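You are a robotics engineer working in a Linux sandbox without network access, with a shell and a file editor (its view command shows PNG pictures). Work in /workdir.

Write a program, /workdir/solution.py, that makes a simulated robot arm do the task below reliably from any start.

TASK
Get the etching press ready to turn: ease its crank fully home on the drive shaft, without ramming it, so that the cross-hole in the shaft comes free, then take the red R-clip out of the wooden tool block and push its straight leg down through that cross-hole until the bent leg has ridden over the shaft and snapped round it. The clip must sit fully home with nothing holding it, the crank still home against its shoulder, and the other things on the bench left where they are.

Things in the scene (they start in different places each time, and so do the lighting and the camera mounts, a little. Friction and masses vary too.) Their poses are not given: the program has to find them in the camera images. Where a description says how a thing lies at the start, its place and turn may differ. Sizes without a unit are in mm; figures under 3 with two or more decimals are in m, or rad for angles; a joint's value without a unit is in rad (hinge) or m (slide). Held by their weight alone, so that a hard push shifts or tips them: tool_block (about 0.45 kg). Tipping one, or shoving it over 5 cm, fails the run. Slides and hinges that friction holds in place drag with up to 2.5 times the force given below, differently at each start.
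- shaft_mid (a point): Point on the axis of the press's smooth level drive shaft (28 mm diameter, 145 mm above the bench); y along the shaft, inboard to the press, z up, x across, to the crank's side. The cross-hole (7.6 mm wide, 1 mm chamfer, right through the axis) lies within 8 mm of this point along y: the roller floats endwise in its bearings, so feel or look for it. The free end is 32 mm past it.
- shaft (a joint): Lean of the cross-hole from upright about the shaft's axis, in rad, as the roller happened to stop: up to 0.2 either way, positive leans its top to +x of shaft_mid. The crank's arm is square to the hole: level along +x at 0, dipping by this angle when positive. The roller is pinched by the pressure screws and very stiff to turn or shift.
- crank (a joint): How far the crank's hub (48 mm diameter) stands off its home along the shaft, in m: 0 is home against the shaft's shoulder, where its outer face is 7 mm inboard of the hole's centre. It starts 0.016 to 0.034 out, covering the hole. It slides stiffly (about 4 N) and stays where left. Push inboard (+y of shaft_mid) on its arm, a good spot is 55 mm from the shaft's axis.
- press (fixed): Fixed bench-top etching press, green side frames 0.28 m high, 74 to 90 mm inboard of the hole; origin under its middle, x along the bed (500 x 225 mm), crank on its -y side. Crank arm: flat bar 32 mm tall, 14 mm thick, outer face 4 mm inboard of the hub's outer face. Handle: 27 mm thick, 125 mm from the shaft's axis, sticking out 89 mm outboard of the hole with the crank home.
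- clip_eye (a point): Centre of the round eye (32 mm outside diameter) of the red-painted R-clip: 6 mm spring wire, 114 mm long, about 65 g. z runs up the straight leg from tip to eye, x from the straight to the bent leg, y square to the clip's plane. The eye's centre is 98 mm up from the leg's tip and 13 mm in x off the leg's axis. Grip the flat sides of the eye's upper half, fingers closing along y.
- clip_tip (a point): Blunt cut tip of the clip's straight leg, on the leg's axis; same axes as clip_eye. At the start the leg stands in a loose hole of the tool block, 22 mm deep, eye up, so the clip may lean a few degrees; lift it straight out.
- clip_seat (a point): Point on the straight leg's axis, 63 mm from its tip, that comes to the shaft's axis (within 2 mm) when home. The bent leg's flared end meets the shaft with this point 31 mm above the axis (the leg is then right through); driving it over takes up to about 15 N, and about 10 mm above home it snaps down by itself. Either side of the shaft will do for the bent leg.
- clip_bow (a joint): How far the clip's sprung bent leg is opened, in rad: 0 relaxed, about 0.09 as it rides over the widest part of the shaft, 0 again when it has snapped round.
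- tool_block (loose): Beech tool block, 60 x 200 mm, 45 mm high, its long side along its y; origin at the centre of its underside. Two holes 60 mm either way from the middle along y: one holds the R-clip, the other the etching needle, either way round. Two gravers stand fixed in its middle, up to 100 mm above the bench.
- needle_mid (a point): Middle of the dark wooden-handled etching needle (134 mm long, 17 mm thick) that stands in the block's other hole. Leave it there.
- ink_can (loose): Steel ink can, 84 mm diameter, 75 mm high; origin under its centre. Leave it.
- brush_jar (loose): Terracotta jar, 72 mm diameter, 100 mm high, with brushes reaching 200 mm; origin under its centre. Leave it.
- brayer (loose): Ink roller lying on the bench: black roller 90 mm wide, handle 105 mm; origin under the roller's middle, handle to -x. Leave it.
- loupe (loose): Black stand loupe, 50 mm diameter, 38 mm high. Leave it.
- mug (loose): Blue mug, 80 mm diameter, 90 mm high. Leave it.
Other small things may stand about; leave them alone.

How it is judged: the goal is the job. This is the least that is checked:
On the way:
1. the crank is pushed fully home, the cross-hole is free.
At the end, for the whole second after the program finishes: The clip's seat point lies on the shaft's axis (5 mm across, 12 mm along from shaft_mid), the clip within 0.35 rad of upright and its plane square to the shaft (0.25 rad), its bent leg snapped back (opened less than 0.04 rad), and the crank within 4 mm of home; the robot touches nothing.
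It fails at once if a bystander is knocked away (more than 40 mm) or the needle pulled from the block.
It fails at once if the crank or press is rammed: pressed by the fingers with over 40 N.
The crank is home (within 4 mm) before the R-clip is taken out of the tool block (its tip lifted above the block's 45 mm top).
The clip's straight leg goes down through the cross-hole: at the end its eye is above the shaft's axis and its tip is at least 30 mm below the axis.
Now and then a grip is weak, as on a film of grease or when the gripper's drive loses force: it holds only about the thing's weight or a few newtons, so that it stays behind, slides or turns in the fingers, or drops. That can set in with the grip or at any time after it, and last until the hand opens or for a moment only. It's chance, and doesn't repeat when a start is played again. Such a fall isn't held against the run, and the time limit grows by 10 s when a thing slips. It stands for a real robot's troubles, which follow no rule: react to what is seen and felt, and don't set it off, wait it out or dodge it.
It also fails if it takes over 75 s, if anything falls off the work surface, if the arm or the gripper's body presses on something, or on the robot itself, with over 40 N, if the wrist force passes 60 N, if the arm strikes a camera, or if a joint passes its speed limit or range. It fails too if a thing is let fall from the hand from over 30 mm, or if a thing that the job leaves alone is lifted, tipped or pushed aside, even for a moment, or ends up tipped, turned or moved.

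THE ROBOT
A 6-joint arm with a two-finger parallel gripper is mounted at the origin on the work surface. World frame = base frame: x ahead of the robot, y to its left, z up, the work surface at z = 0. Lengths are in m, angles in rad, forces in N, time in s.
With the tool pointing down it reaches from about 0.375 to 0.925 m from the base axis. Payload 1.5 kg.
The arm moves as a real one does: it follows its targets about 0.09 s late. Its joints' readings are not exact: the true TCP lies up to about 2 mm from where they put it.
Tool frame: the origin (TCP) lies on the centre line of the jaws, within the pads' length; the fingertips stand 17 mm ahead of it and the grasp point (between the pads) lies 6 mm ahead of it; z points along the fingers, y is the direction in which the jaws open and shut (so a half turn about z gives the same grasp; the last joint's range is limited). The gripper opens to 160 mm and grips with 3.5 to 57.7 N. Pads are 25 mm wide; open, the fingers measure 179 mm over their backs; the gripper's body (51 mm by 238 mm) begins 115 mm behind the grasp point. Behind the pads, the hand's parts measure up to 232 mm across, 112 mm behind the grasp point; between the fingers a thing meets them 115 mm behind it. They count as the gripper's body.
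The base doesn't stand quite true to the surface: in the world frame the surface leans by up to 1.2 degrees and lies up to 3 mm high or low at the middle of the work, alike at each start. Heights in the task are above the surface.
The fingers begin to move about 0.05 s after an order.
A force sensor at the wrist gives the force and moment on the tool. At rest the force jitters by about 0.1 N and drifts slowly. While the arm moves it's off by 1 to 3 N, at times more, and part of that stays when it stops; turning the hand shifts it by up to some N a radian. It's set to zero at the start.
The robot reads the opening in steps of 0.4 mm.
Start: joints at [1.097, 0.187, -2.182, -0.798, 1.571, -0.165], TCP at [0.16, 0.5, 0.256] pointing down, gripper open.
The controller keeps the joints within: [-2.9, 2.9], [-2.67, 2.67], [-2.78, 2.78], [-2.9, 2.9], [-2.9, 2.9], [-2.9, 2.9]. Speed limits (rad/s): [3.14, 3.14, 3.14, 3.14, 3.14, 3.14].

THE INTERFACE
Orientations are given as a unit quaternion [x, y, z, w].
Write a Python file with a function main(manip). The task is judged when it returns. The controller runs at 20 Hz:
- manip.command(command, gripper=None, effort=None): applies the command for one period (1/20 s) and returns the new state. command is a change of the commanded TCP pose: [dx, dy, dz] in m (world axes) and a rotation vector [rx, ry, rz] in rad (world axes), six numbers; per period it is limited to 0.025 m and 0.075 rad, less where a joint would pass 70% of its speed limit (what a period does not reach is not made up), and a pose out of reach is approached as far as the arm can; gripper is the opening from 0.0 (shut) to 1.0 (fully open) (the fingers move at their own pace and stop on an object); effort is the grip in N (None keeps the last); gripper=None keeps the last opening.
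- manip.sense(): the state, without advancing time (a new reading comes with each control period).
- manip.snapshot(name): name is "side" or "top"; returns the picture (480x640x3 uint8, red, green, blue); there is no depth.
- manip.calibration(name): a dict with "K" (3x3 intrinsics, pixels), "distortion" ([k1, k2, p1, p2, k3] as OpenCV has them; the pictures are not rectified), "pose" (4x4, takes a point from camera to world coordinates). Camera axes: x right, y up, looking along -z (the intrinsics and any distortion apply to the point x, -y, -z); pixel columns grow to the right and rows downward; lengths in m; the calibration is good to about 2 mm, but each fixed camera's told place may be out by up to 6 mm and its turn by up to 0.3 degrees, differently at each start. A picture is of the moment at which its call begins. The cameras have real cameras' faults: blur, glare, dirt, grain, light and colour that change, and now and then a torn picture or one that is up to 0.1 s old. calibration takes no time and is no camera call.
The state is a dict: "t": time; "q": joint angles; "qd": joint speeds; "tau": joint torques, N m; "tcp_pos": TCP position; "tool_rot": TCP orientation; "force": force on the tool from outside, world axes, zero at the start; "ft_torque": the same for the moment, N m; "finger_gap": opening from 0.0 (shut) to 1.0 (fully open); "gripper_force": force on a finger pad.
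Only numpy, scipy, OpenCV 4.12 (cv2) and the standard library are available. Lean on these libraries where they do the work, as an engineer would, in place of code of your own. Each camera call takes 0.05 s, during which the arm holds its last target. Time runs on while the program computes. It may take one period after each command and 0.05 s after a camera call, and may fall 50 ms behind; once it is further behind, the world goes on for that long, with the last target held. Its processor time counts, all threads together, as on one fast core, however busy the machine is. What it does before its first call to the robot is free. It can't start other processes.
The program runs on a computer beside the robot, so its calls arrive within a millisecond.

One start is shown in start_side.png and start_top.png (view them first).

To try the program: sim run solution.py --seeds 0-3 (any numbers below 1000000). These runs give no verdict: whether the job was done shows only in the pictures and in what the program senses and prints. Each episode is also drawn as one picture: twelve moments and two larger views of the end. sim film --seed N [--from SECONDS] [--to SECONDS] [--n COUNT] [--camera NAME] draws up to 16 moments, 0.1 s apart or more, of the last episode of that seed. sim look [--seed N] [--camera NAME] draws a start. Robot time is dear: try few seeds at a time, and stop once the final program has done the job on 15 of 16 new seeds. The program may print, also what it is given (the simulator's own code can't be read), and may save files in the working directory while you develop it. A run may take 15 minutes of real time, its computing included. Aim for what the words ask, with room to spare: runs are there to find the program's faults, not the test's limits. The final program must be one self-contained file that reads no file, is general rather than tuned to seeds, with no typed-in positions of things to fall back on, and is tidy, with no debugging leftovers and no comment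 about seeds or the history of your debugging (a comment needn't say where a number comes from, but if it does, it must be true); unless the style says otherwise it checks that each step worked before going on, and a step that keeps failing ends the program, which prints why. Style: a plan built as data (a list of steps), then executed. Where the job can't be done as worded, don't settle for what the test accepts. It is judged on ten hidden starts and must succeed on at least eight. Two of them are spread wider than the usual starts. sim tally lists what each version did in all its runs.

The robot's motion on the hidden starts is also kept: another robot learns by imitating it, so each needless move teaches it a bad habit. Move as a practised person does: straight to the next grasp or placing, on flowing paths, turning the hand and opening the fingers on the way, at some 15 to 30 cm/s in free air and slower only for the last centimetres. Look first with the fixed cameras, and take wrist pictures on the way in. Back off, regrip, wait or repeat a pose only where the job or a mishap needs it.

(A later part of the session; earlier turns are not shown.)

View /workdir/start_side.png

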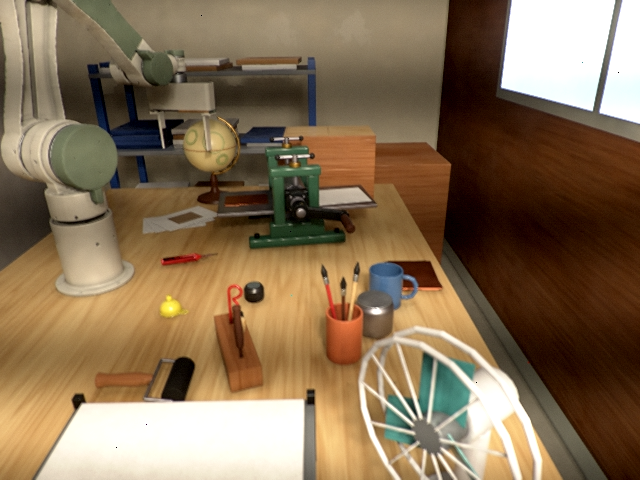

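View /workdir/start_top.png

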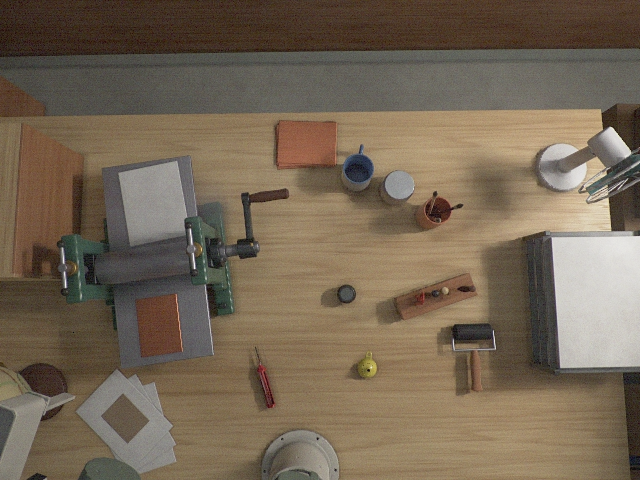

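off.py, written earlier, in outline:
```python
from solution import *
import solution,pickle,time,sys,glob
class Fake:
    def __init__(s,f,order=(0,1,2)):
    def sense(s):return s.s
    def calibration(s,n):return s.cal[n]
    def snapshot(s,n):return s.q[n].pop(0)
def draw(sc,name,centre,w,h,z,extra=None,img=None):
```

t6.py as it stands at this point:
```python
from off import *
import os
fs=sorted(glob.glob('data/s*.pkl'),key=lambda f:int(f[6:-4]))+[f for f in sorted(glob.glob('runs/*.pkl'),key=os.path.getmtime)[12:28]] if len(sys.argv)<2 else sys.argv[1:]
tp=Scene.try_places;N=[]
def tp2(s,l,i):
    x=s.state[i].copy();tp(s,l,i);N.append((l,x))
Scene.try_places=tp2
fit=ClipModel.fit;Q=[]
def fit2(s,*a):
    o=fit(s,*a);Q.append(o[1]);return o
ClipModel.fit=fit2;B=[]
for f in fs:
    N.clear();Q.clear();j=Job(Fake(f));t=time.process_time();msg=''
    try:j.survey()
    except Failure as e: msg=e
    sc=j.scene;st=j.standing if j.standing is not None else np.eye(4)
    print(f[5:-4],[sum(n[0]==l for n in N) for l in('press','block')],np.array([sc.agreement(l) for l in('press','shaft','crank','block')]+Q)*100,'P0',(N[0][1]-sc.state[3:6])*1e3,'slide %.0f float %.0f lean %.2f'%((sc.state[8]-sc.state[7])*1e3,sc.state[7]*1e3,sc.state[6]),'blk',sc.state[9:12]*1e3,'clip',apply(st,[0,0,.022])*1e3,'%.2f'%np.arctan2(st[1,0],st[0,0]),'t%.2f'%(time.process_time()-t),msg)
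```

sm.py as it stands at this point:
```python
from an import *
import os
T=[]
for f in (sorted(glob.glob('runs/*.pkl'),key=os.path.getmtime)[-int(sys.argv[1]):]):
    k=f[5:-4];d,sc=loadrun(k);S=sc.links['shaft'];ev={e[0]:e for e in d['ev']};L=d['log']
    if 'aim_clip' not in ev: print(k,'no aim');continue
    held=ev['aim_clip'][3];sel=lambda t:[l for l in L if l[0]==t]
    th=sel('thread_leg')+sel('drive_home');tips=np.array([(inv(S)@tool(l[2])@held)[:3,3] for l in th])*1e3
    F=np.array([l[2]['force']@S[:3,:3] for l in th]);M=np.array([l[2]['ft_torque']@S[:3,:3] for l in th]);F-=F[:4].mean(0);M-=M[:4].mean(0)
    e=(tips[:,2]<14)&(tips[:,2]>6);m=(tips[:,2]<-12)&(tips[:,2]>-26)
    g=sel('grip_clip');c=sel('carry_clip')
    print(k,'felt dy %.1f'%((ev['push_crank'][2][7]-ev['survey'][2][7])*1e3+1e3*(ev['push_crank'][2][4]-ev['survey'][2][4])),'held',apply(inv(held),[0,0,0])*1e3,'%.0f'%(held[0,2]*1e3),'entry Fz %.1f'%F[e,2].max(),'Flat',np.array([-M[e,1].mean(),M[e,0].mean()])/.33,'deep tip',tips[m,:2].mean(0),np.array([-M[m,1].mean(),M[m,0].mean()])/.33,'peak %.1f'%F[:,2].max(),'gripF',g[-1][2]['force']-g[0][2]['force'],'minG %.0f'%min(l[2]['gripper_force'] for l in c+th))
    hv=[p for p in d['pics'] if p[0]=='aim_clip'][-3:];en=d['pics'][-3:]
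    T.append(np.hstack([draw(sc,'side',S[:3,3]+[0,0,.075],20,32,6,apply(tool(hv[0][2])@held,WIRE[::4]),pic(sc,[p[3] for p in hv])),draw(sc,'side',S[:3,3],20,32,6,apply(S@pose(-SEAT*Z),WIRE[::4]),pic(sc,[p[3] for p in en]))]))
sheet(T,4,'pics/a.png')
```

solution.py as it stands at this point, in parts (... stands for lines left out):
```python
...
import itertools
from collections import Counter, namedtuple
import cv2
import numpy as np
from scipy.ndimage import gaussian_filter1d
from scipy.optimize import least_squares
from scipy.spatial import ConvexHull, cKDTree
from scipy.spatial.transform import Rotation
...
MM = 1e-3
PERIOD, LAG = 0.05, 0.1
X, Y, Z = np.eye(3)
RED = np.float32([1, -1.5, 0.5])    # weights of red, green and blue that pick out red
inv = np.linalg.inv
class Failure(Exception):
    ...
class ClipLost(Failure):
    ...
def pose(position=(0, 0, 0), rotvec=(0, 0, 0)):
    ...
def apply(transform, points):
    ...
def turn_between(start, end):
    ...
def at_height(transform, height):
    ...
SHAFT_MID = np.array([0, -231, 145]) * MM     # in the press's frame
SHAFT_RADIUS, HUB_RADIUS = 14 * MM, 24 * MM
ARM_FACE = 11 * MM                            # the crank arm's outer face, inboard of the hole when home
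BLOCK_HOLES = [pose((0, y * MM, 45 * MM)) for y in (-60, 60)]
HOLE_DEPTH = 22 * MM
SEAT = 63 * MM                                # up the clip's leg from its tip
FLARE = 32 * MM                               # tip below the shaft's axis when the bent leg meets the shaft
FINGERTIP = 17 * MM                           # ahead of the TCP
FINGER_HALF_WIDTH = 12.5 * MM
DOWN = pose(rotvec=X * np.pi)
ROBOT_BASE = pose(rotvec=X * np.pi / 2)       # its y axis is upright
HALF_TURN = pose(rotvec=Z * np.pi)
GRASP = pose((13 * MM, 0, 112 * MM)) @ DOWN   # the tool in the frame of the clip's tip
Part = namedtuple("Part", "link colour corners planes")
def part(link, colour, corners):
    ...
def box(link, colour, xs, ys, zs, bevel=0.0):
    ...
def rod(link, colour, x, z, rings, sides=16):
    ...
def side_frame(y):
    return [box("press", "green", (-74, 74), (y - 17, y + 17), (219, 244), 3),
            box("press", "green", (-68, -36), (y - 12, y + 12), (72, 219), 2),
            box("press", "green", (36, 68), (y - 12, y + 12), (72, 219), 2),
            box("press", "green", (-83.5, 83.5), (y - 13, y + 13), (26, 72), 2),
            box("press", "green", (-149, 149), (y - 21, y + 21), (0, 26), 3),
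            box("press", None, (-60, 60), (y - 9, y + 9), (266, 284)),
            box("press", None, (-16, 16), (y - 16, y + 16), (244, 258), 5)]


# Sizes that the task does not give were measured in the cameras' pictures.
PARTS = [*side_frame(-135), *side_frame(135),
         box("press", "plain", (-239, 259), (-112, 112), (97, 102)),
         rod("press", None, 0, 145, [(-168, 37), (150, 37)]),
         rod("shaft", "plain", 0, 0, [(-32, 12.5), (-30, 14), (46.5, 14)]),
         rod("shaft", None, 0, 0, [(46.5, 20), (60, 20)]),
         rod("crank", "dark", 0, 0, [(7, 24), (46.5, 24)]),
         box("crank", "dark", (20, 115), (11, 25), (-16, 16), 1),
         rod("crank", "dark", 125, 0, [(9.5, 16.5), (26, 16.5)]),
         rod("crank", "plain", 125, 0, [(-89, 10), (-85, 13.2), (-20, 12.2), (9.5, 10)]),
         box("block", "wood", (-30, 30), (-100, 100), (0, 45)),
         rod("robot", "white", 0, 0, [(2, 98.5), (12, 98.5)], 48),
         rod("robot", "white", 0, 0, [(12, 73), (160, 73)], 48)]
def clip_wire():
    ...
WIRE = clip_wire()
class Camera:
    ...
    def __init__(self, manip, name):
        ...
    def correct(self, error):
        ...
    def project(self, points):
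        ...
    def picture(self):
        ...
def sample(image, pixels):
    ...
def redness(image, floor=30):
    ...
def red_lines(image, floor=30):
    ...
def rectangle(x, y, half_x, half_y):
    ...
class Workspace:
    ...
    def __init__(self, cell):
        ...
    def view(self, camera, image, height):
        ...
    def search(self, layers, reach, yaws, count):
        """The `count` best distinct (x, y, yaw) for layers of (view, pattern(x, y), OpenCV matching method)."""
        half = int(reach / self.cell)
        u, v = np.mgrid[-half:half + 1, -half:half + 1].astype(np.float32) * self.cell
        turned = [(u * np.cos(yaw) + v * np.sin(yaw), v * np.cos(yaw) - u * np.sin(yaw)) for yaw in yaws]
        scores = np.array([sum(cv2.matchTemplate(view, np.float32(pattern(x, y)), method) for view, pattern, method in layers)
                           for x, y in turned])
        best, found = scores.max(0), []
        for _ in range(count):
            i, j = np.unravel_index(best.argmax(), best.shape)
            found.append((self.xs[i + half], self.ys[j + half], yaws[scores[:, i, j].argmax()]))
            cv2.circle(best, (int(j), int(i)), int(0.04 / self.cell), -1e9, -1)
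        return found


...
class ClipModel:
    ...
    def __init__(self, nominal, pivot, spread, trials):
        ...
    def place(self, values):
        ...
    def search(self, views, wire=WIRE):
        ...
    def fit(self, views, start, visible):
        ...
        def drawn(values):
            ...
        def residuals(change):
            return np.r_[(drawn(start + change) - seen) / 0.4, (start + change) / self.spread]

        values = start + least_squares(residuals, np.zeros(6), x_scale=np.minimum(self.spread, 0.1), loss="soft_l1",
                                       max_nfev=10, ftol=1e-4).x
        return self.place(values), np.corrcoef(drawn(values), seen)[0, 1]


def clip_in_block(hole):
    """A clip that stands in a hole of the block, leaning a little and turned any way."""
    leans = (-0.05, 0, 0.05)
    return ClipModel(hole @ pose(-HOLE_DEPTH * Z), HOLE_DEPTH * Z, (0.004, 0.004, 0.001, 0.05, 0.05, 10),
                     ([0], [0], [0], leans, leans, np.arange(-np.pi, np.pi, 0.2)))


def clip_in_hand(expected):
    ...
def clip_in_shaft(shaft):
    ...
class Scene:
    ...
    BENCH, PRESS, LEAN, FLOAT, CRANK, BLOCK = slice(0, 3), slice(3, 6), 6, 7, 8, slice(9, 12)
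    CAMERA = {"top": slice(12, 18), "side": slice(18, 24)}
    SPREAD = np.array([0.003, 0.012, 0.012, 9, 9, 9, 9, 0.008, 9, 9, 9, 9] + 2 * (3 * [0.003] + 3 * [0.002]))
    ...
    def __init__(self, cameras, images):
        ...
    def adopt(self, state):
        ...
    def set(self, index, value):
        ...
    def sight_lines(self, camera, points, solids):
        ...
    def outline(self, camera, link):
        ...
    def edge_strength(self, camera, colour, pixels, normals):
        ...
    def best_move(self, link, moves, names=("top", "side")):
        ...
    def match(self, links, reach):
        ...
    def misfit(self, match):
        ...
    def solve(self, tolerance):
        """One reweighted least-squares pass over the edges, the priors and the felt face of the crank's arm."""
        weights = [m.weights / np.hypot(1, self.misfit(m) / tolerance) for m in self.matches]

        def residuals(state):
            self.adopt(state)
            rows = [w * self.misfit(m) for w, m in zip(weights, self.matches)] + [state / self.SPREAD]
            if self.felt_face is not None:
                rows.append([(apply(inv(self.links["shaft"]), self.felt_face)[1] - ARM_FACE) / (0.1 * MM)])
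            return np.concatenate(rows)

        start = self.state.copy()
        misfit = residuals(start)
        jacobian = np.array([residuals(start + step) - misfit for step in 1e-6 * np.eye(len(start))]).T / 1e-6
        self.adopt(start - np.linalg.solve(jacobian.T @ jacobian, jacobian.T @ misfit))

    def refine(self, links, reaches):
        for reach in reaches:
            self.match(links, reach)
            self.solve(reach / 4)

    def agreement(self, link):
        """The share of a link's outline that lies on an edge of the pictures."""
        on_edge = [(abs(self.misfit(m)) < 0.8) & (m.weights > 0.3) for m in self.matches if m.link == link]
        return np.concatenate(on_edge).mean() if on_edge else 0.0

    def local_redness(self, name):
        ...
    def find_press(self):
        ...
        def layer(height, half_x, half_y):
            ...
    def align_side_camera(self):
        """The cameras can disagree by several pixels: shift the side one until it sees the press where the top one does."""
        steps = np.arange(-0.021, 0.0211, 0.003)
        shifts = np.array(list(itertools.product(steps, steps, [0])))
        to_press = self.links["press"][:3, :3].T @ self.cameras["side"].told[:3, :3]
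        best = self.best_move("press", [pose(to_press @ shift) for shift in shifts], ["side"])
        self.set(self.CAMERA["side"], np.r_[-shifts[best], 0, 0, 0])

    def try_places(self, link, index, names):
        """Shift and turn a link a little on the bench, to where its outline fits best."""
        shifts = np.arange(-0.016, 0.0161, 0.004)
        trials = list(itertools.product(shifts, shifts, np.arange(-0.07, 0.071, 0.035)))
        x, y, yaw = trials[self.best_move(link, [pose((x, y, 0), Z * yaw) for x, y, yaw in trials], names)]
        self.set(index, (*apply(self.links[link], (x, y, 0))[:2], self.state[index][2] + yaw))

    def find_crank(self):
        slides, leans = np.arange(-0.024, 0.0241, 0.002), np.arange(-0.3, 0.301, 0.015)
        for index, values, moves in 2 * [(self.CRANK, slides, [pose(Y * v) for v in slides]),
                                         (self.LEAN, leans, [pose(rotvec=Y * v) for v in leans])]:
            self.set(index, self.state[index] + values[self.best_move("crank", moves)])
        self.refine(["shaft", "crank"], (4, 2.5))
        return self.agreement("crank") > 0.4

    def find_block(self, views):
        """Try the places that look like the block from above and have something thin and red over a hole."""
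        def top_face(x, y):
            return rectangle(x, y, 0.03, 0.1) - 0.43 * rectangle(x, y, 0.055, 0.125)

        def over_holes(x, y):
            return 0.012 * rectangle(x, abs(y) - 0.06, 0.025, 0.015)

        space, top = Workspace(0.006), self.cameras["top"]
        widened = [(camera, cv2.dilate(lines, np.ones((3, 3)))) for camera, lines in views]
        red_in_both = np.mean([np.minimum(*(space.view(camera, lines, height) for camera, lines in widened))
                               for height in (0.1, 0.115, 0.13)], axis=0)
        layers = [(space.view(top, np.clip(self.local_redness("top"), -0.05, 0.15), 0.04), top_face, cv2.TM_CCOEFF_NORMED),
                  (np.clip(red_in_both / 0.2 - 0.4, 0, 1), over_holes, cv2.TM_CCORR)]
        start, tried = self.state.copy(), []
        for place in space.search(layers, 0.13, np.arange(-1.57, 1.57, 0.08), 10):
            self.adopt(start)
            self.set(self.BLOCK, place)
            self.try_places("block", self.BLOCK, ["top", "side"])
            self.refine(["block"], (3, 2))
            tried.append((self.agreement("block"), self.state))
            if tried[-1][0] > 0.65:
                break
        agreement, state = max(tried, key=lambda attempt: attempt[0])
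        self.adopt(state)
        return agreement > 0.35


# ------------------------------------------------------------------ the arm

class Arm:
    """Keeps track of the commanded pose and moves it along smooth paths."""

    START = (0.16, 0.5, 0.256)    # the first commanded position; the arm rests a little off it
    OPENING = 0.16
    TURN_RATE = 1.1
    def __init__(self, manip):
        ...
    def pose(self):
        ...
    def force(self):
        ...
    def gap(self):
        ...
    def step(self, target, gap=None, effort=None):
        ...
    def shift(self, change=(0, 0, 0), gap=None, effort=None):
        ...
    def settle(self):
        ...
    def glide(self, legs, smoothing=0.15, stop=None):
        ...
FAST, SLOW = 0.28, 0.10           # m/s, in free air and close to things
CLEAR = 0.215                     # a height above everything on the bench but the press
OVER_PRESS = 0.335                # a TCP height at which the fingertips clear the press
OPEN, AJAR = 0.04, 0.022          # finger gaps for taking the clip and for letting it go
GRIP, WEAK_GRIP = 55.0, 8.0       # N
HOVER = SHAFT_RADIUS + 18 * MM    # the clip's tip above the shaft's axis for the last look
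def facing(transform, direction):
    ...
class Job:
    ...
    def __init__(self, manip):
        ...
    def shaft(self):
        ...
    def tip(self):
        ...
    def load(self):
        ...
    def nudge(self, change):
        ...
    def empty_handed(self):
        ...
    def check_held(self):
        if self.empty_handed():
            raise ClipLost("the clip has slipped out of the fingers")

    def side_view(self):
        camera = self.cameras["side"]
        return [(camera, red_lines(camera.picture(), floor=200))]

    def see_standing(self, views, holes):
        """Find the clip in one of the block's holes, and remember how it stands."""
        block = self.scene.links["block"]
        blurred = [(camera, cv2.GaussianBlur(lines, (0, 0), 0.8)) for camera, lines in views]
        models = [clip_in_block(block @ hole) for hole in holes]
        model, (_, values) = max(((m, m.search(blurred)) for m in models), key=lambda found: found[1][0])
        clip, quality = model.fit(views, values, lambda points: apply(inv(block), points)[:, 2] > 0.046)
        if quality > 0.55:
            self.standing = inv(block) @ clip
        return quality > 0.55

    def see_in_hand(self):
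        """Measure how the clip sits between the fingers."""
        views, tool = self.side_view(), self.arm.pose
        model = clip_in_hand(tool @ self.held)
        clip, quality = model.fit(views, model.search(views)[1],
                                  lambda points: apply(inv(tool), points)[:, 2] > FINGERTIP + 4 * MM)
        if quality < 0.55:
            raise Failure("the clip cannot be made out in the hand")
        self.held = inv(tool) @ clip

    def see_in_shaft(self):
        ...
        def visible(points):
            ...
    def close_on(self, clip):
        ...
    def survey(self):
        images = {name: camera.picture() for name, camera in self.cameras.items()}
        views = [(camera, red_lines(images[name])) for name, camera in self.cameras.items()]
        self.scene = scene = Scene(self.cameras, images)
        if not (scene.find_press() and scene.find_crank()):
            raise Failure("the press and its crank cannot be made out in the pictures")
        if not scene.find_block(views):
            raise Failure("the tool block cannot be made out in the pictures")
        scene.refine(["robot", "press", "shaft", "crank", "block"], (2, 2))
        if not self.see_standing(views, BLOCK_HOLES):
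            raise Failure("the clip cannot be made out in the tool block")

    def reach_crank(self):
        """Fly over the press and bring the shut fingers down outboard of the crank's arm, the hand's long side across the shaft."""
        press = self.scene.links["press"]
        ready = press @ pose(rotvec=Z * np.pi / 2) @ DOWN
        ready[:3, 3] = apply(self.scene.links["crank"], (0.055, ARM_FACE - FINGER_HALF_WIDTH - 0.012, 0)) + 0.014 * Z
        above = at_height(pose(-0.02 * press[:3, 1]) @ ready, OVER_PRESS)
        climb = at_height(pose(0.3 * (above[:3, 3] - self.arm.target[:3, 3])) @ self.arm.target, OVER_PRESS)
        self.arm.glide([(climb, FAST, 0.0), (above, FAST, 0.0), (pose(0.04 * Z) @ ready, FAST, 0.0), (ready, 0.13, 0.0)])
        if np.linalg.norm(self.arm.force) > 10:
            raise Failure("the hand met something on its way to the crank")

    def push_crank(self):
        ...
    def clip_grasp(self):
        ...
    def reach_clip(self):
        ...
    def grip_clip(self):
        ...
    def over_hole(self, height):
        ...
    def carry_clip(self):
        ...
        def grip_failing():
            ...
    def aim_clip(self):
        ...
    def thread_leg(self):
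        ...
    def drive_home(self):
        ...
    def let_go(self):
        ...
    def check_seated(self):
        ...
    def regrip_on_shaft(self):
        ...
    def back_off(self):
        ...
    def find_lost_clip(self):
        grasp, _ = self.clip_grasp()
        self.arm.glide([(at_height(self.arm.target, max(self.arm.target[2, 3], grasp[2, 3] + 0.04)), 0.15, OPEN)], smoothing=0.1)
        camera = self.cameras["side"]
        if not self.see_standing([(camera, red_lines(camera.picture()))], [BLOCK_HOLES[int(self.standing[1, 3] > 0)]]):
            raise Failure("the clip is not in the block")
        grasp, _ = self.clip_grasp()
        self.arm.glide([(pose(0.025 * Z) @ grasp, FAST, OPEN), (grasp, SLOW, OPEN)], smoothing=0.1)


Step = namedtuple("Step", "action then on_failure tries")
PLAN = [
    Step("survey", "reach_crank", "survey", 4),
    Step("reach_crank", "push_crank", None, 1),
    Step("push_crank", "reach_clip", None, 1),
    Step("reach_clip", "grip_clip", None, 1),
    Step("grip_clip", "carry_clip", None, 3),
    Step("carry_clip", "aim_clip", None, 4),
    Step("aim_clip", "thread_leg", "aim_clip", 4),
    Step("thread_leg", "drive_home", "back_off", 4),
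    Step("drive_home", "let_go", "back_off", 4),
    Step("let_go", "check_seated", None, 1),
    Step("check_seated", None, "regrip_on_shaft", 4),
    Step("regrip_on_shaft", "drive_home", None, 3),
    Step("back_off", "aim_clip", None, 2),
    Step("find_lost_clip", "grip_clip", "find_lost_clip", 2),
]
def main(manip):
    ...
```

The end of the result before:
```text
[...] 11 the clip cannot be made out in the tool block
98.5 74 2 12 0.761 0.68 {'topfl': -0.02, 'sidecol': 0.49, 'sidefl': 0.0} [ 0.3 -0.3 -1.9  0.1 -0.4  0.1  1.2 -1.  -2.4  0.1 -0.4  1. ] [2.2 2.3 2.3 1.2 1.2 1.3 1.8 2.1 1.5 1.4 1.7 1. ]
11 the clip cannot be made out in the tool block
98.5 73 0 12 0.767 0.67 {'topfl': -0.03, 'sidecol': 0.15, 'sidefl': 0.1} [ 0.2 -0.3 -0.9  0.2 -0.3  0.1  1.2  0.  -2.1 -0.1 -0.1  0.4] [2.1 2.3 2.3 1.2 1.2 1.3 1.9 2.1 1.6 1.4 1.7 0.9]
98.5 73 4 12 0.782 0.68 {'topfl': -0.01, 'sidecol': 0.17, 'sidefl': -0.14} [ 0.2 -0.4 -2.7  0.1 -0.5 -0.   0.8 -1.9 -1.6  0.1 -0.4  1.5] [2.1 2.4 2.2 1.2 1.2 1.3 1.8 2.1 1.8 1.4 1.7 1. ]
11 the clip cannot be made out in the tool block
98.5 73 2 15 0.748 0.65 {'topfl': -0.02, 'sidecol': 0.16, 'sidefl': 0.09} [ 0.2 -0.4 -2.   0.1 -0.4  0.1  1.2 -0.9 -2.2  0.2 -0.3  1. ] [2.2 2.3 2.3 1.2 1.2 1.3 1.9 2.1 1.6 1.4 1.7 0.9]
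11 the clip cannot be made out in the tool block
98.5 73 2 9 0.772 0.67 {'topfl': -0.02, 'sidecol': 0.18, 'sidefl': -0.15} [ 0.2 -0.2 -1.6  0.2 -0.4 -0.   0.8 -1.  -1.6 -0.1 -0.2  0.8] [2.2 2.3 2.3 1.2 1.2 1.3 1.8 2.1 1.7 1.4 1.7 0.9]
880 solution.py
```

```bash
cd /workdir; sed -i 's/\[(2, 98.5), (12, 98.5)\]/[(0, 98), (12, 98)]/; s/\[(12, 73), (160, 73)\]/[(12, 72.5), (160, 72.5)]/' solution.py; cat > t8.py <<'E'
from off import *
tp=Scene.try_places;rf=Scene.refine
def tp2(s,l,i,n):
    x=s.state[i].copy();tp(s,l,i,n)
    if l=='block':print('  ',x*1e3,s.state[i]*1e3,end=' ')
def rf2(s,l,r):
    rf(s,l,r)
    if l==['block']:print(s.state[9:12]*1e3,'%.2f'%s.agreement('block'))
Scene.try_places=tp2;Scene.refine=rf2
for f in sys.argv[1:]:
    print(f);j=Job(Fake(f))
    try:j.survey()
    except Failure as e:print(e)
E
python3 t8.py data/s{11,65,68,73,74}.pkl runs/68802.pkl
```

```text
data/s11.pkl
   [ 430. -384. -850.] [ 434.9 -395.6 -780. ] [ 433.4 -393.7 -737.1] 0.47
   [ 682. -348.  270.] [ 689.3 -329.4  235. ] [ 688.9 -329.4  244.3] 0.12
   [ 484. -294. -210.] [ 483.2 -297.9 -245. ] [ 483.8 -296.9 -251.3] 0.19
   [ 694. -384.  270.] [ 701.3 -365.4  200. ] [ 701.8 -366.5  180.8] 0.18
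   [ 814. -612.  670.] [ 822.1 -615.8  705. ] [ 822.  -616.7  701. ] 0.16
   [  226.    90. -1170.] [  205.     98.5 -1135. ] [  203.7   105.4 -1189.3] 0.21
   [634. 120. 510.] [629.7 135.9 440. ] [629.  134.5 413.3] 0.12
   [ 718. -354. -370.] [ 711.1 -338.5 -300. ] [ 711.  -337.4 -296. ] 0.14
   [ 730. -408. 1070.] [ 745.9 -412.2 1105. ] [ 746.  -413.6 1101.8] 0.18
   [ 454. -354. -770.] [ 454.2 -365.3 -700. ] [ 454.4 -362.5 -679. ] 0.50
the clip cannot be made out in the tool block
data/s65.pkl
   [ 490. -294. -130.] [ 489.  -301.9 -165. ] [ 489.  -301.3 -173. ] 0.62
   [ 736. -402.  910.] [ 723.4 -392.2  910. ] [ 723.8 -391.6  906.1] 0.32
   [ 490. -414.  110.] [ 476.7 -403.4  145. ] [ 476.7 -403.9  140. ] 0.27
   [ 676. -342.  750.] [ 673.3 -339.1  785. ] [ 673.5 -339.4  784. ] 0.26
   [ 238.  618. -290.] [ 219.3  611.1 -220. ] [ 218.8  610.2 -223.8] 0.24
   [ 712. -324. -130.] [ 720.4 -321.1  -60. ] [ 720.4 -321.2  -57.8] 0.23
   [ 706. -432.  110.] [ 713.1 -423.2   75. ] [ 712.8 -422.5   71.4] 0.30
   [  436.  -372. -1330.] [  429.2  -377.8 -1260. ] [  428.9  -377.5 -1247.8] 0.12
   [ 454. -306.  590.] [ 439.6 -306.   520. ] [ 439.8 -305.2  512.8] 0.22
   [ 706. -378.  830.] [ 697.1 -369.9  900. ] [ 695.6 -369.3  895.7] 0.31
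data/s68.pkl
   [ 346. -354. -610.] [ 346. -354. -575.] [ 346.3 -352.4 -576.1] 0.55
   [ 694. -438.  670.] [ 700.8 -453.   705. ] [ 701.8 -452.7  709.4] 0.33
   [ 640. -366.  670.] [ 636.8 -368.5  635. ] [ 636.5 -367.6  629.1] 0.28
   [ 406. -252. -450.] [ 406. -252. -450.] [ 405.9 -251.8 -455.5] 0.31
   [ 370. -318. -610.] [ 360.8 -331.1 -610. ] [ 360.8 -330.  -598.1] 0.47
   [ 670. -408.  590.] [ 665.6 -415.8  555. ] [ 665.8 -413.7  549.6] 0.33
   [  700.   444. -1490.] [  706.7   460.6 -1420. ] [  705.9   459.5 -1405.5] 0.28
   [ 616. -396. 1310.] [ 620.9 -393.1 1310. ] [ 621.2 -392.8 1313.6] 0.22
   [ 238.  600. -210.] [ 238.  600. -210.] [ 237.9  600.2 -215. ] 0.18
   [  736.   600. -1570.] [  752.   616. -1535.] [  753.7   621.6 -1571.9] 0.33
data/s73.pkl
   [ 664. -378. 1550.] [ 663.8 -386.  1515. ] [ 665.4 -386.3 1528.1] 0.26
   [ 598. -306.   30.] [ 594.2 -314.1   -5. ] [ 595.6 -313.5   -3.1] 0.82
data/s74.pkl
   [ 640. -378. 1230.] [ 641.3 -374.2 1265. ] [ 642.  -374.7 1268.2] 0.39
   [ 592. -288. -290.] [ 595.8 -289.1 -290. ] [ 595.9 -287.2 -301. ] 0.89
runs/68802.pkl
   [ 640. -240. -290.] [ 642.7 -245.  -255. ] [ 642.4 -242.6 -261.6] 0.65
   [ 658. -372.  590.] [ 663.5 -387.5  590. ] [ 664.  -388.3  584.4] 0.22
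   [ 712. -444.  830.] [ 726.5 -451.8  760. ] [ 727.2 -452.3  763.9] 0.17
   [ 634. -402. 1310.] [ 629.3 -388.3 1275. ] [ 630.3 -388.1 1265.1] 0.12
   [  610.  -204. -1330.] [  618.7  -206.  -1400. ] [  620.3  -206.1 -1412.4] 0.14
   [  232.    84. -1170.] [  234.6    67.7 -1240. ] [  236.     67.3 -1285.3] 0.09
   [ 682. -414.  830.] [ 678.8 -405.6  795. ] [ 678.3 -405.2  783.4] 0.25
   [ 238.  594. -210.] [ 245.   588.4 -175. ] [ 244.3  588.7 -176.1] 0.19
   [ 676. -462. -130.] [ 669.6 -449.   -60. ] [ 668.9 -450.1  -58.6] 0.20
   [  454.  -474. -1010.] [  450.6  -476.1 -1045. ] [  450.1  -475.7 -1054.1] 0.09
```

```bash
cd /workdir; python3 - <<'E'
s=open('solution.py').read()
a=s.index("    def try_places");b=s.index("    def find_crank")
s=s[:a]+'''    def try_places(self, link, index, names):
        """Shift and turn a link on the bench, a little at a time, to where its outline fits best."""
        shifts = 0.004 * np.arange(-3, 4)
        trials = list(itertools.product(shifts, shifts, 0.04 * np.arange(-2, 3)))
        moves = [pose((x, y, 0), Z * yaw) for x, y, yaw in trials]
        for _ in range(3):
            x, y, yaw = trials[self.best_move(link, moves, names)]
            self.set(index, (*apply(self.links[link], (x, y, 0))[:2], self.state[index][2] + yaw))
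            if max(abs(x), abs(y)) < 0.005 and abs(yaw) < 0.05:
                break

'''+s[b:]
s=s.replace('''    def find_block(self, views):
        """Try the places that look like the block from above and have something thin and red over a hole."""''','''    def block_candidates(self, views):
        """Fit the block in turn to each place that looks like it and has thin red over a hole; yields the agreement."""''')
a=s.index("        start, tried = self.state.copy(), []");b=s.index("# ------------------------------------------------------------------ the arm")
s=s[:a]+'''        start = self.state.copy()
        for place in space.search(layers, 0.13, np.arange(-1.57, 1.57, 0.08), 10):
            self.adopt(start)
            self.set(self.BLOCK, place)
            self.try_places("block", self.BLOCK, ["top", "side"])
            self.refine(["block"], (3, 2, 2))
            yield self.agreement("block")


'''+s[b:]
a=s.index("    def see_standing");b=s.index("    def see_in_hand")
s=s[:a]+'''    def see_standing(self, views, holes):
        """The clip's pose on the block, in one of these holes, and how well it fits."""
        block = self.scene.links["block"]
        blurred = [(camera, cv2.GaussianBlur(lines, (0, 0), 0.8)) for camera, lines in views]
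        models = [clip_in_block(block @ hole) for hole in holes]
        model, (_, values) = max(((m, m.search(blurred)) for m in models), key=lambda found: found[1][0])
        clip, quality = model.fit(views, values, lambda points: apply(inv(block), points)[:, 2] > 0.046)
        return inv(block) @ clip, quality

'''+s[b:]
a=s.index("        if not scene.find_block(views)");b=s.index("    def reach_crank")
s=s[:a]+'''        scene.refine(["robot", "press", "shaft", "crank"], (2,))
        tried = []
        for agreement in scene.block_candidates(views):
            standing, quality = self.see_standing(views, BLOCK_HOLES)
            tried.append((agreement * quality, quality, scene.state.copy(), list(scene.matches), standing))
            if tried[-1][0] > 0.45:
                break
        merit, quality, state, scene.matches, self.standing = max(tried, key=lambda attempt: attempt[0])
        scene.adopt(state)
        if merit < 0.22 or quality < 0.5:
            raise Failure("the tool block with the clip in it cannot be made out in the pictures")

'''+s[b:]
s=s.replace('''        if not self.see_standing([(camera, red_lines(camera.picture()))], [BLOCK_HOLES[int(self.standing[1, 3] > 0)]]):
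            raise Failure("the clip is not in the block")
''','''        standing, quality = self.see_standing([(camera, red_lines(camera.picture()))], [BLOCK_HOLES[int(self.standing[1, 3] > 0)]])
        if quality < 0.5:
            raise Failure("the clip is not in the block")
        self.standing = standing
''')
open('solution.py','w').write(s)
E
cat > t9.py <<'E'
from off import *
import os
fs=sorted(glob.glob('data/s*.pkl'),key=lambda f:int(f[6:-4]))+[f for f in sorted(glob.glob('runs/*.pkl'),key=os.path.getmtime)[12:28]]
rng=np.random.default_rng(int(sys.argv[1]));fit=ClipModel.fit;Q=[]
def fit2(s,*a):
    o=fit(s,*a);Q.append(o[1]);return o
ClipModel.fit=fit2
def run(f,pert):
    fk=Fake(f);Q.clear()
    if pert:
        for c in fk.cal:
            u=lambda:(lambda v:v/np.linalg.norm(v))(rng.normal(size=3))
            fk.cal[c]['pose']=fk.cal[c]['pose']@pose(u()*.005,u()*.004)
            g=rng.uniform(.85,1.15,3)*rng.uniform(.6,1.15);h=rng.uniform(0,30)
            fk.q[c]=[(im*g+h+rng.normal(0,4,im.shape)).clip(0,255).astype(np.uint8) for im in fk.q[c]]
    j=Job(fk);t=time.process_time()
    try:j.survey()
    except Failure as e:print(f,pert,e,j.scene.agreement('press'),j.scene.agreement('crank'),Q);return None
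    sc=j.scene;C=sc.links['block']@j.standing
    return np.r_[sc.links['crank'][:3,3]*1e3,sc.state[6]*1e3,apply(C,[0,0,.022])*1e3,np.arctan2(C[1,0],C[0,0])*100],np.array([sc.agreement(l) for l in('robot','press','shaft','crank','block')]+[max(Q)])*100,len(Q),time.process_time()-t
D=[];A=[]
for f in fs:
    a,b=run(f,0),run(f,1)
    if a is None or b is None:continue
    d=b[0]-a[0];D.append(d);A+=[a[1],b[1]]
    if (abs(d)>[7,9,7,25,7,7,7,15]).any() or min(a[1][[1,3,4]].min(),b[1][[1,3,4]].min())<58 or max(a[2],b[2])>2:print(f,d,a[1],b[1],a[2],b[2],'%.2f %.2f'%(a[3],b[3]))
print(len(D),np.std(D,0),np.min(A,0),np.mean(A,0),a[3])
E
export OPENBLAS_NUM_THREADS=1; for i in 1 2 3; do python3 t9.py $i > o$i.txt & done; wait; cat o[123].txt
```

```text
data/s1.pkl [-0.3  1.1 -0.3 -7.8 -0.2  0.3 -0.1  0.7] [71.4 75.6 63.3 81.  74.  75.3] [70.4 68.9 75.9 82.6 72.9 67. ] 1 5 0.27 0.59
data/s43.pkl [-0.9  0.2 -0.7  5.6 -1.7  1.9 -0.5 -3.3] [76.2 88.  84.4 84.2 71.4 86.6] [70.6 79.6 81.2 82.3 54.9 82.6] 1 1 0.28 0.27
data/s63.pkl [-0.  -1.3  0.6  2.2  0.4 -0.2  1.1  0.1] [74.9 82.8 90.3 81.3 74.5 89.8] [75.  77.1 81.2 78.  52.5 87. ] 1 1 0.29 0.27
data/s65.pkl [ 0.3 -0.2 -1.3 -3.4 -0.3 -1.   0.2  0.8] [79.9 83.7 61.3 77.  62.  93.5] [78.4 77.1 60.  78.1 55.3 90.9] 1 1 0.26 0.27
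data/s68.pkl [ 0.1  0.6  0.3 -1.3  0.9 -0.9  0.3 -1. ] [82.5 84.4 97.  85.  61.  86.7] [ 80.4  73.6 100.   82.1  50.6  83.5] 1 10 0.25 0.88
runs/366.pkl [ 0.1  0.4 -0.9  2.   0.1  0.  -0.2 -1.1] [73.5 88.2 80.  76.8 67.7 88.1] [73.  83.2 83.3 77.3 55.6 86.8] 1 1 0.23 0.26
runs/68802.pkl [ 0.6 -0.6  0.7  3.4  0.3 -1.  -0.6 -0.5] [69.2 86.  80.  83.1 66.8 83.2] [70.  74.6 76.7 82.6 60.1 76.9] 1 3 0.25 0.45
76 [0.5 0.8 1.  3.9 0.7 1.1 0.9 3. ] [63.  67.6 60.  72.3 50.6 67. ] [77.4 80.8 88.3 81.6 77.  85.2] 0.2524575469999988
data/s37.pkl [-0.3 -1.2  0.7 -4.9  0.1 -4.2  0.7 -1.1] [75.8 81.6 67.7 82.9 81.7 94.4] [77.4 73.2 87.1 87.  68.9 86.6] 1 10 0.29 0.93
data/s40.pkl [-0.8  1.5 -0.4 10.   0.5  1.5 -1.9  0.5] [ 78.3  82.9 100.   81.6  76.5  79.2] [77.3 77.9 96.4 79.6 61.8 72.8] 1 10 0.28 0.94
data/s43.pkl [ 0.1  0.7  0.7 -2.9  0.4  1.6  0.4 -0.3] [76.2 88.  84.4 84.2 71.4 86.6] [74.8 75.2 84.4 83.7 55.4 84.9] 1 1 0.27 0.28
data/s44.pkl [-1.2  1.5 -1.5 -2.1 -0.3  0.2 -1.1  0.1] [83.4 82.3 91.2 82.5 89.5 92.2] [76.5 68.7 91.2 82.1 73.  86.5] 1 9 0.29 0.88
data/s49.pkl [-0.3 -0.7 -0.   4.3 -0.2 -0.4  0.5 -1.9] [ 76.5  85.7 100.   84.2  78.4  93.6] [ 77.   74.7 100.   83.7  57.   89. ] 1 1 0.28 0.27
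data/s65.pkl [ 0.3 -0.4 -0.6 -7.1  1.3 -0.3  0.7 -1.4] [79.9 83.7 61.3 77.  62.  93.5] [77.3 76.9 76.7 77.5 49.5 91.6] 1 1 0.27 0.28
data/s68.pkl [-0.4  2.3  0.7  4.8  0.7  0.8  1.9  0.2] [82.5 84.4 97.  85.  61.  86.7] [81.5 80.6 94.4 82.5 51.7 88.1] 1 10 0.26 0.90
data/s73.pkl [  0.1   1.2  -0.4  -5.4 103.6  16.9   3.6  95. ] [85.4 80.9 96.8 82.1 84.3 92.4] [85.2 71.8 96.8 81.6 29.2 75.9] 2 10 0.33 0.93
runs/36227.pkl [ 1.   0.4 -1.  -2.2  1.6  1.  -0.2  2.2] [70.7 89.8 87.1 85.1 79.6 74.4] [70.7 80.8 83.9 84.4 61.8 69.6] 1 10 0.26 0.85
runs/58337.pkl [ 0.2 -0.   0.4 -4.1  0.5  0.7  0.4  1.7] [ 82.5  87.5 100.   82.9  84.   83.7] [ 79.   76.8 100.   81.5  63.7  79.3] 1 7 0.23 0.62
76 [ 0.5  1.   0.9  4.1 11.8  2.4  1.  11.2] [63.  67.4 61.3 71.6 29.2 62.2] [77.2 80.8 88.5 81.4 76.5 84.9] 0.22752271699999937
data/s1.pkl 1 the tool block with the clip in it cannot be made out in the pictures 0.6336283185840708 0.8009478672985783 [np.float64(0.35411648248617755), np.float64(0.3472295868214616), np.float64(0.6260137534331197), np.float64(0.5288771657579453), np.float64(0.3545161486345619), np.float64(0.14538111785690008), np.float64(0.5687483431454541), np.float64(0.1523657080117154), np.float64(0.640099769054569), np.float64(0.2167469405331191)]
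data/s43.pkl [ 0.2 -0.2  1.2  3.  -0.2  1.   0.2 -2.5] [76.2 88.  84.4 84.2 71.4 86.6] [74.3 82.8 84.4 86.1 56.7 86. ] 1 1 0.29 0.30
data/s55.pkl [ 0.8 -1.1 -0.8  6.   0.4 -2.1  0.3 -0.3] [73.2 91.  93.3 76.9 77.6 91.6] [74.2 81.6 93.5 77.4 55.6 88.3] 1 1 0.27 0.26
data/s65.pkl [-0.2 -0.3  0.3  2.1 -0.1 -0.1  0.3  0. ] [79.9 83.7 61.3 77.  62.  93.5] [81.9 76.1 58.1 80.6 46.6 93.5] 1 10 0.29 0.92
data/s68.pkl [ 0.7 -0.4 -0.6  2.6  0.3 -1.1  0.5  0.5] [82.5 84.4 97.  85.  61.  86.7] [72.  80.7 97.  83.5 49.8 84.3] 1 10 0.27 0.88
data/s72.pkl [  -0.5   -0.8    0.5   -5.1   -1.7    2.9    1.9 -227. ] [64.6 80.1 87.9 74.8 85.4 74.3] [63.5 70.3 87.9 76.9 69.3 65.6] 1 1 0.25 0.27
runs/67746.pkl [ -0.6   1.2  -0.6 -11.1  -1.1   1.2  -0.1   1.3] [65.6 86.8 93.5 83.  77.6 74.3] [62.4 77.3 90.3 80.9 43.1 71.9] 1 10 0.24 0.81
runs/75664.pkl [-0.6 -0.2 -1.   0.9 -2.1  0.9 -1.   0.6] [80.4 76.6 90.3 87.8 73.4 83.8] [82.4 64.3 90.3 88.3 56.9 81. ] 1 1 0.23 0.24
runs/68802.pkl [ 0.1 -0.7  1.4 -2.2  0.4 -1.4  1.3 -0.4] [69.2 86.  80.  83.1 66.8 83.2] [68.7 72.2 83.3 80.6 50.8 77.8] 1 10 0.29 0.88
75 [ 0.5  1.   0.8  3.5  0.7  1.2  0.8 26.2] [62.4 64.3 58.1 72.1 43.1 65.6] [77.5 80.8 88.8 81.6 76.5 85.6] 0.24449949400000293
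```

```bash
cd /workdir; cat > t10.py <<'E'
from off import *
import os
fs=sorted(glob.glob('data/s*.pkl'),key=lambda f:int(f[6:-4]))+[f for f in sorted(glob.glob('runs/*.pkl'),key=os.path.getmtime)[12:28]]
rng=np.random.default_rng(int(sys.argv[1]));R={}
top_face=lambda x,y:rectangle(x,y,.03,.1)-.43*rectangle(x,y,.055,.125)
narrow=lambda x,y:rectangle(x,y,.03,.1)-.6*rectangle(x,y,.044,.114)
for f in fs:
    fk=Fake(f);j=Job(fk);j.survey();sc=j.scene;true=sc.state[9:12].copy()
    for c in sc.images:
        g=rng.uniform(.85,1.15,3)*rng.uniform(.6,1.15);h=rng.uniform(0,35)
        sc.images[c]=(sc.images[c]*g+h+rng.normal(0,2.7,sc.images[c].shape)).clip(0,255).astype(np.float32)
    views=[(c,red_lines(sc.images[n])) for n,c in sc.cameras.items()];space=Workspace(.006);top=sc.cameras['top']
    wid=[(c,cv2.dilate(l,np.ones((3,3)))) for c,l in views]
    both=np.mean([np.minimum(*(space.view(c,l,h) for c,l in wid)) for h in(.1,.115,.13)],0)
    geo=np.mean([np.sqrt(np.prod([space.view(c,l,h) for c,l in wid],0)) for h in(.1,.115,.13)],0)
    geo=np.maximum(geo-cv2.medianBlur((geo*255).clip(0,255).astype(np.uint8),15)/np.float32(255),0)
    red=space.view(top,np.clip(sc.local_redness('top'),-.05,.15),.04)
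    L=np.log(sc.images['top'][...,1]+30);dark=space.view(top,np.clip(cv2.blur(L,(61,61))-L,-.1,.3),.04)
    N=cv2.TM_CCOEFF_NORMED;oh=lambda k:(lambda x,y:k*rectangle(x,abs(y)-.06,.025,.015))
    ev0=(np.clip(both/.2-.4,0,1),oh(.012),cv2.TM_CCORR);ev1=(np.clip(geo/.15-.2,0,1),oh(.008),cv2.TM_CCORR)
    V={'cur':[(red,top_face,N),ev0],'rd':[(red,top_face,N),(dark,top_face,N),ev0],'rd1':[(red,top_face,N),(dark,top_face,N),ev1],'mix':[(red+.35*dark,top_face,N),ev1],'mixn':[(red+.35*dark,narrow,N),ev1],'mixonly':[(red+.35*dark,top_face,N)]}
    for k,l in V.items():
        c=space.search(l,.13,np.arange(-1.57,1.57,.08),10)
        ok=[i for i,p in enumerate(c) if np.hypot(p[0]-true[0],p[1]-true[1])<.022 and abs(p[2]-true[2])<.2]
        R.setdefault(k,[]).append(ok[0] if ok else 99)
for k,r in R.items():print(k,[(fs[i][5:-4],x) for i,x in enumerate(r) if x>0])
E
export OPENBLAS_NUM_THREADS=1; for i in 1 2 3; do python3 t10.py $i > o$i.txt & done; wait; cat o[123].txt|sort -s -k1,1; python3 off.py data/s72.pkl data/s1.pkl runs/15362.pkl data/s42.pkl data/s67.pkl runs/67746.pkl
```

View /workdir/pics/b.png

```text
cur [('s35', 1), ('s38', 3), ('s60', 3), ('s73', 1), ('s74', 1), ('68802', 2)]
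cur [('s11', 1), ('s68', 2), ('s73', 99), ('s74', 1)]
cur [('s7', 7), ('s64', 99), ('s68', 5), ('s73', 1), ('s74', 1)]
mix [('s35', 3), ('s38', 4), ('s52', 1), ('s67', 1), ('s68', 4), ('s73', 3), ('s74', 1), ('3054', 1), ('42285', 99)]
mix [('s8', 99), ('s37', 1), ('s52', 1), ('s55', 1), ('s65', 1), ('s67', 1), ('s68', 99), ('s73', 99), ('s74', 1), ('6119', 1), ('91033', 1), ('75664', 1), ('42285', 2), ('2728', 1)]
mix [('s7', 2), ('s11', 3), ('s49', 99), ('s61', 2), ('s64', 99), ('s68', 99), ('s73', 99), ('s74', 1), ('42285', 1)]
mixn [('s11', 99), ('s35', 4), ('s38', 99), ('s52', 2), ('s64', 1), ('s67', 1), ('s68', 3), ('s70', 1), ('s73', 99), ('s74', 1), ('3054', 2), ('42285', 99), ('68802', 2)]
mixn [('s8', 1), ('s9', 1), ('s11', 99), ('s37', 2), ('s38', 1), ('s52', 1), ('s55', 2), ('s65', 99), ('s67', 1), ('s68', 99), ('s73', 99), ('s74', 1), ('6119', 3), ('91033', 3), ('75664', 2), ('42285', 2), ('17163', 1), ('68802', 1), ('2728', 99)]
mixn [('s7', 99), ('s11', 99), ('s49', 99), ('s52', 1), ('s55', 1), ('s61', 99), ('s64', 99), ('s65', 99), ('s68', 99), ('s73', 99), ('s74', 1), ('42285', 1), ('68802', 1), ('2728', 1)]
mixonly [('s3', 1), ('s4', 3), ('s7', 1), ('s8', 5), ('s9', 3), ('s11', 3), ('s35', 99), ('s37', 99), ('s38', 5), ('s40', 1), ('s44', 5), ('s45', 2), ('s49', 2), ('s52', 1), ('s60', 2), ('s61', 2), ('s65', 3), ('s67', 1), ('s68', 99), ('s72', 1), ('s73', 99), ('s75', 1), ('67746', 2), ('75664', 2), ('3054', 1), ('366', 2), ('42285', 99), ('68802', 5), ('2728', 2)]
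mixonly [('s3', 1), ('s4', 1), ('s7', 2), ('s8', 8), ('s9', 4), ('s11', 99), ('s37', 9), ('s40', 2), ('s44', 1), ('s45', 2), ('s49', 2), ('s52', 1), ('s61', 1), ('s62', 1), ('s65', 4), ('s66', 3), ('s67', 1), ('s68', 99), ('s72', 1), ('s73', 99), ('91033', 9), ('75664', 3), ('366', 3), ('42285', 99), ('17163', 4), ('68802', 5), ('2728', 2)]
mixonly [('s2', 1), ('s4', 3), ('s7', 4), ('s8', 5), ('s9', 3), ('s11', 99), ('s31', 1), ('s37', 7), ('s40', 3), ('s44', 5), ('s45', 2), ('s49', 6), ('s52', 1), ('s61', 5), ('s64', 99), ('s65', 3), ('s67', 1), ('s68', 99), ('s73', 99), ('67746', 1), ('75664', 1), ('366', 1), ('13984', 1), ('42285', 9), ('17163', 1), ('68802', 3), ('2728', 2), ('15362', 1)]
rd [('s6', 1), ('s7', 1), ('s8', 2), ('s11', 3), ('s35', 8), ('s37', 2), ('s38', 1), ('s40', 1), ('s44', 3), ('s45', 1), ('s46', 3), ('s49', 1), ('s52', 1), ('s60', 1), ('s61', 2), ('s65', 1), ('s67', 1), ('s68', 99), ('s73', 6), ('s74', 1), ('75664', 1), ('3054', 3), ('366', 1), ('42285', 99), ('68802', 1), ('2728', 2)]
rd [('s0', 1), ('s7', 1), ('s8', 99), ('s9', 1), ('s11', 7), ('s37', 3), ('s40', 1), ('s44', 2), ('s45', 2), ('s48', 1), ('s49', 5), ('s52', 1), ('s61', 1), ('s63', 1), ('s65', 2), ('s66', 2), ('s67', 2), ('s68', 99), ('s73', 99), ('s74', 1), ('67746', 1), ('91033', 1), ('75664', 1), ('366', 1), ('42285', 99), ('68802', 1), ('2728', 2)]
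rd [('s7', 4), ('s8', 2), ('s9', 1), ('s11', 5), ('s35', 1), ('s37', 3), ('s40', 1), ('s44', 1), ('s45', 2), ('s49', 2), ('s52', 1), ('s61', 4), ('s63', 1), ('s64', 99), ('s65', 1), ('s67', 1), ('s68', 99), ('s73', 9), ('s74', 1), ('75664', 1), ('366', 1), ('42285', 99), ('2728', 1)]
rd1 [('s8', 2), ('s11', 2), ('s35', 8), ('s37', 3), ('s38', 4), ('s40', 2), ('s44', 1), ('s45', 1), ('s46', 1), ('s52', 1), ('s60', 1), ('s61', 1), ('s65', 1), ('s67', 1), ('s68', 99), ('s70', 1), ('s73', 7), ('s74', 1), ('75664', 1), ('3054', 1), ('366', 1), ('42285', 99), ('68802', 2), ('2728', 2)]
rd1 [('s7', 1), ('s8', 99), ('s11', 4), ('s37', 3), ('s40', 1), ('s45', 1), ('s48', 1), ('s52', 1), ('s61', 1), ('s63', 1), ('s65', 2), ('s67', 1), ('s68', 99), ('s73', 6), ('67746', 1), ('91033', 2), ('75664', 3), ('366', 1), ('42285', 99), ('17163', 1), ('68802', 2), ('2728', 2)]
rd1 [('s7', 4), ('s8', 2), ('s11', 3), ('s37', 2), ('s44', 1), ('s45', 2), ('s49', 1), ('s52', 1), ('s61', 3), ('s62', 1), ('s63', 1), ('s64', 99), ('s65', 1), ('s68', 99), ('s73', 9), ('67746', 1), ('75664', 1), ('42285', 5), ('68802', 1), ('2728', 1)]
data/s72.pkl [   0.5   -4.2  -16.4  576.3  201.5  -93.2  106.9    5.3  -13.8  484.3 -203.   282.9] [80.1 87.9 74.8 85.4] 0.29
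data/s1.pkl [  -2.2   -6.1   -9.1  443.   351.   180.   -15.5   -2.7  -34.8  484.7 -219.7   31. ] [75.6 63.3 81.  74. ] 0.30
runs/15362.pkl [  -1.4   -5.3  -12.   461.2  315.2 -164.5  136.3    6.4  -18.7  456.6 -330.8 -136. ] [83.2 90.9 84.2 92. ] 0.28
data/s42.pkl [   0.5   -5.6  -12.9  547.2  195.7   89.3 -113.6   -0.3  -26.1  477.6 -346.2  148. ] [82.8 90.6 75.8 82.4] 0.27
data/s67.pkl [  -1.9   -7.2   -8.   537.2  352.4  -73.6  102.8   -4.5  -25.5  496.8 -255.6  226.2] [83.2 80.6 81.5 81.3] 0.26
runs/67746.pkl [  -2.6   -5.3  -11.7  507.6  246.4 -181.1 -134.6    1.   -29.   438.6 -403.6  248.5] [86.8 93.5 83.  77.6] 0.27
```

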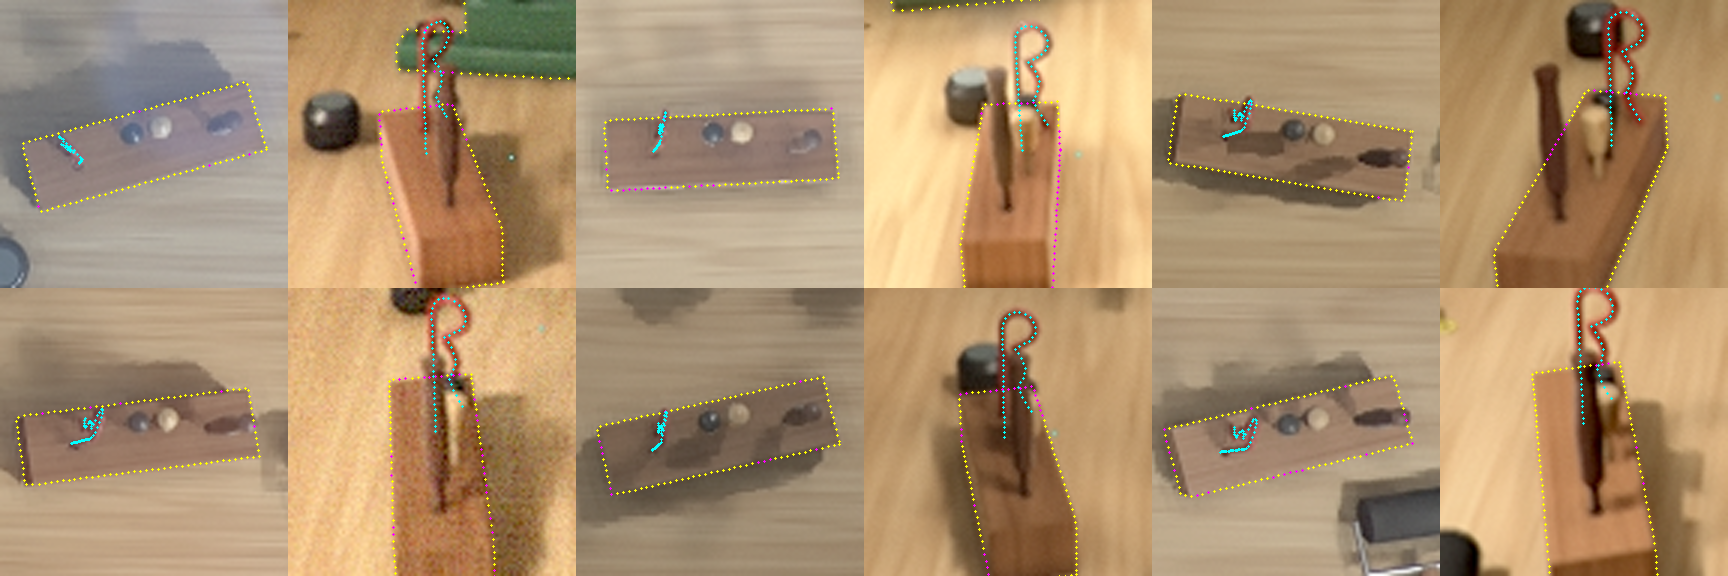

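```bash
cd /workdir; python3 - <<'E'
s=open('solution.py').read()
a=s.index("        best, found = scores.max(0), []");b=s.index("        return found\n")
s=s[:a]+'''        found, near = [], int(0.04 / self.cell)
        for _ in range(count):
            k, i, j = np.unravel_index(scores.argmax(), scores.shape)
            found.append((self.xs[i + half], self.ys[j + half], yaws[k]))
            scores[abs(yaws - yaws[k]) < 0.5, max(i - near, 0):i + near + 1, max(j - near, 0):j + near + 1] = -np.inf
'''+s[b:]
s=s.replace('''def clip_in_block(hole):
    """A clip that stands in a hole of the block, leaning a little and turned any way."""''','''def clip_in_block(hole, yaw):
    """A clip that stands in a hole of the block, leaning a little and turned within an eighth of a turn of `yaw`."""''').replace("np.arange(-np.pi, np.pi, 0.2)))","yaw + np.arange(-0.7, 0.8, 0.2)))")
a=s.index("        models = [clip_in_block");b=s.index("        return inv(block) @ clip, quality")
s=s[:a]+'''        models = [clip_in_block(block @ hole, quarter * np.pi / 2) for hole in holes for quarter in range(-1, 3)]
        found = sorted(((*model.search(blurred), model) for model in models), key=lambda result: -result[0])
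        fits = [model.fit(views, values, lambda points: apply(inv(block), points)[:, 2] > 0.046)
                for score, values, model in found[:3] if score >= 0.8 * found[0][0]]
        clip, quality = max(fits, key=lambda fit: fit[1])
'''+s[b:]
open('solution.py','w').write(s)
s=open('t10.py').read()
a=s.index("    V={");b=s.index("    for k,l in V")
s=s[:a]+'''    sred=space.view(sc.cameras['side'],np.clip(sc.local_redness('side'),-.05,.15),.04)
    ev2=(np.clip(both/.15-.3,0,1),oh(.008),cv2.TM_CCORR);ev3=(np.clip(geo/.1-.2,0,1),oh(.005),cv2.TM_CCORR)
    red2=space.view(top,np.clip(sc.local_redness('top'),-.03,.08),.04)
    V={'cur':[(red,top_face,N),ev0],'ev1':[(red,top_face,N),ev1],'ev2':[(red,top_face,N),ev2],'ev3':[(red,top_face,N),ev3],'r2':[(red2,top_face,N),ev2],'side':[(red+.5*sred,top_face,N),ev2]}
'''+s[b:]
open('t10.py','w').write(s)
E
export OPENBLAS_NUM_THREADS=1; for i in 1 2 3; do python3 t10.py $i > o$i.txt & done; wait; cat o[123].txt|sort -s -k1,1
```

```text
cur [('s35', 1), ('s38', 3), ('s60', 3), ('s73', 2), ('s74', 1), ('68802', 2)]
cur [('s11', 1), ('s68', 2), ('s73', 99), ('s74', 1)]
cur [('s7', 8), ('s64', 99), ('s68', 6), ('s73', 2), ('s74', 1)]
ev1 [('s35', 2), ('s38', 6), ('s60', 2), ('s73', 2), ('s74', 1), ('68802', 1)]
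ev1 [('s31', 1), ('s68', 1), ('s73', 5), ('s74', 1)]
ev1 [('s7', 7), ('s64', 99), ('s68', 6), ('s73', 2), ('s74', 1)]
ev2 [('s35', 2), ('s38', 7), ('s60', 3), ('s73', 2), ('s74', 1), ('68802', 2)]
ev2 [('s11', 1), ('s68', 3), ('s73', 4), ('s74', 1), ('68802', 1)]
ev2 [('s7', 8), ('s64', 99), ('s68', 7), ('s73', 2), ('s74', 1)]
ev3 [('s35', 2), ('s38', 7), ('s60', 4), ('s73', 2), ('s74', 1), ('68802', 2)]
ev3 [('s31', 1), ('s68', 1), ('s73', 5), ('s74', 1), ('68802', 1)]
ev3 [('s7', 7), ('s11', 2), ('s64', 99), ('s68', 7), ('s73', 2), ('s74', 1)]
r2 [('s35', 4), ('s38', 99), ('s60', 4), ('s73', 2)]
r2 [('s11', 3), ('s68', 2), ('s73', 2)]
r2 [('s7', 99), ('s64', 99), ('s68', 99), ('s73', 2)]
side [('s38', 7), ('s68', 1), ('s73', 2), ('68802', 8)]
side [('s0', 2), ('s68', 4), ('s73', 1), ('s75', 1), ('68802', 2), ('2728', 1)]
side [('s7', 6), ('s64', 8), ('s68', 99), ('68802', 1)]
```

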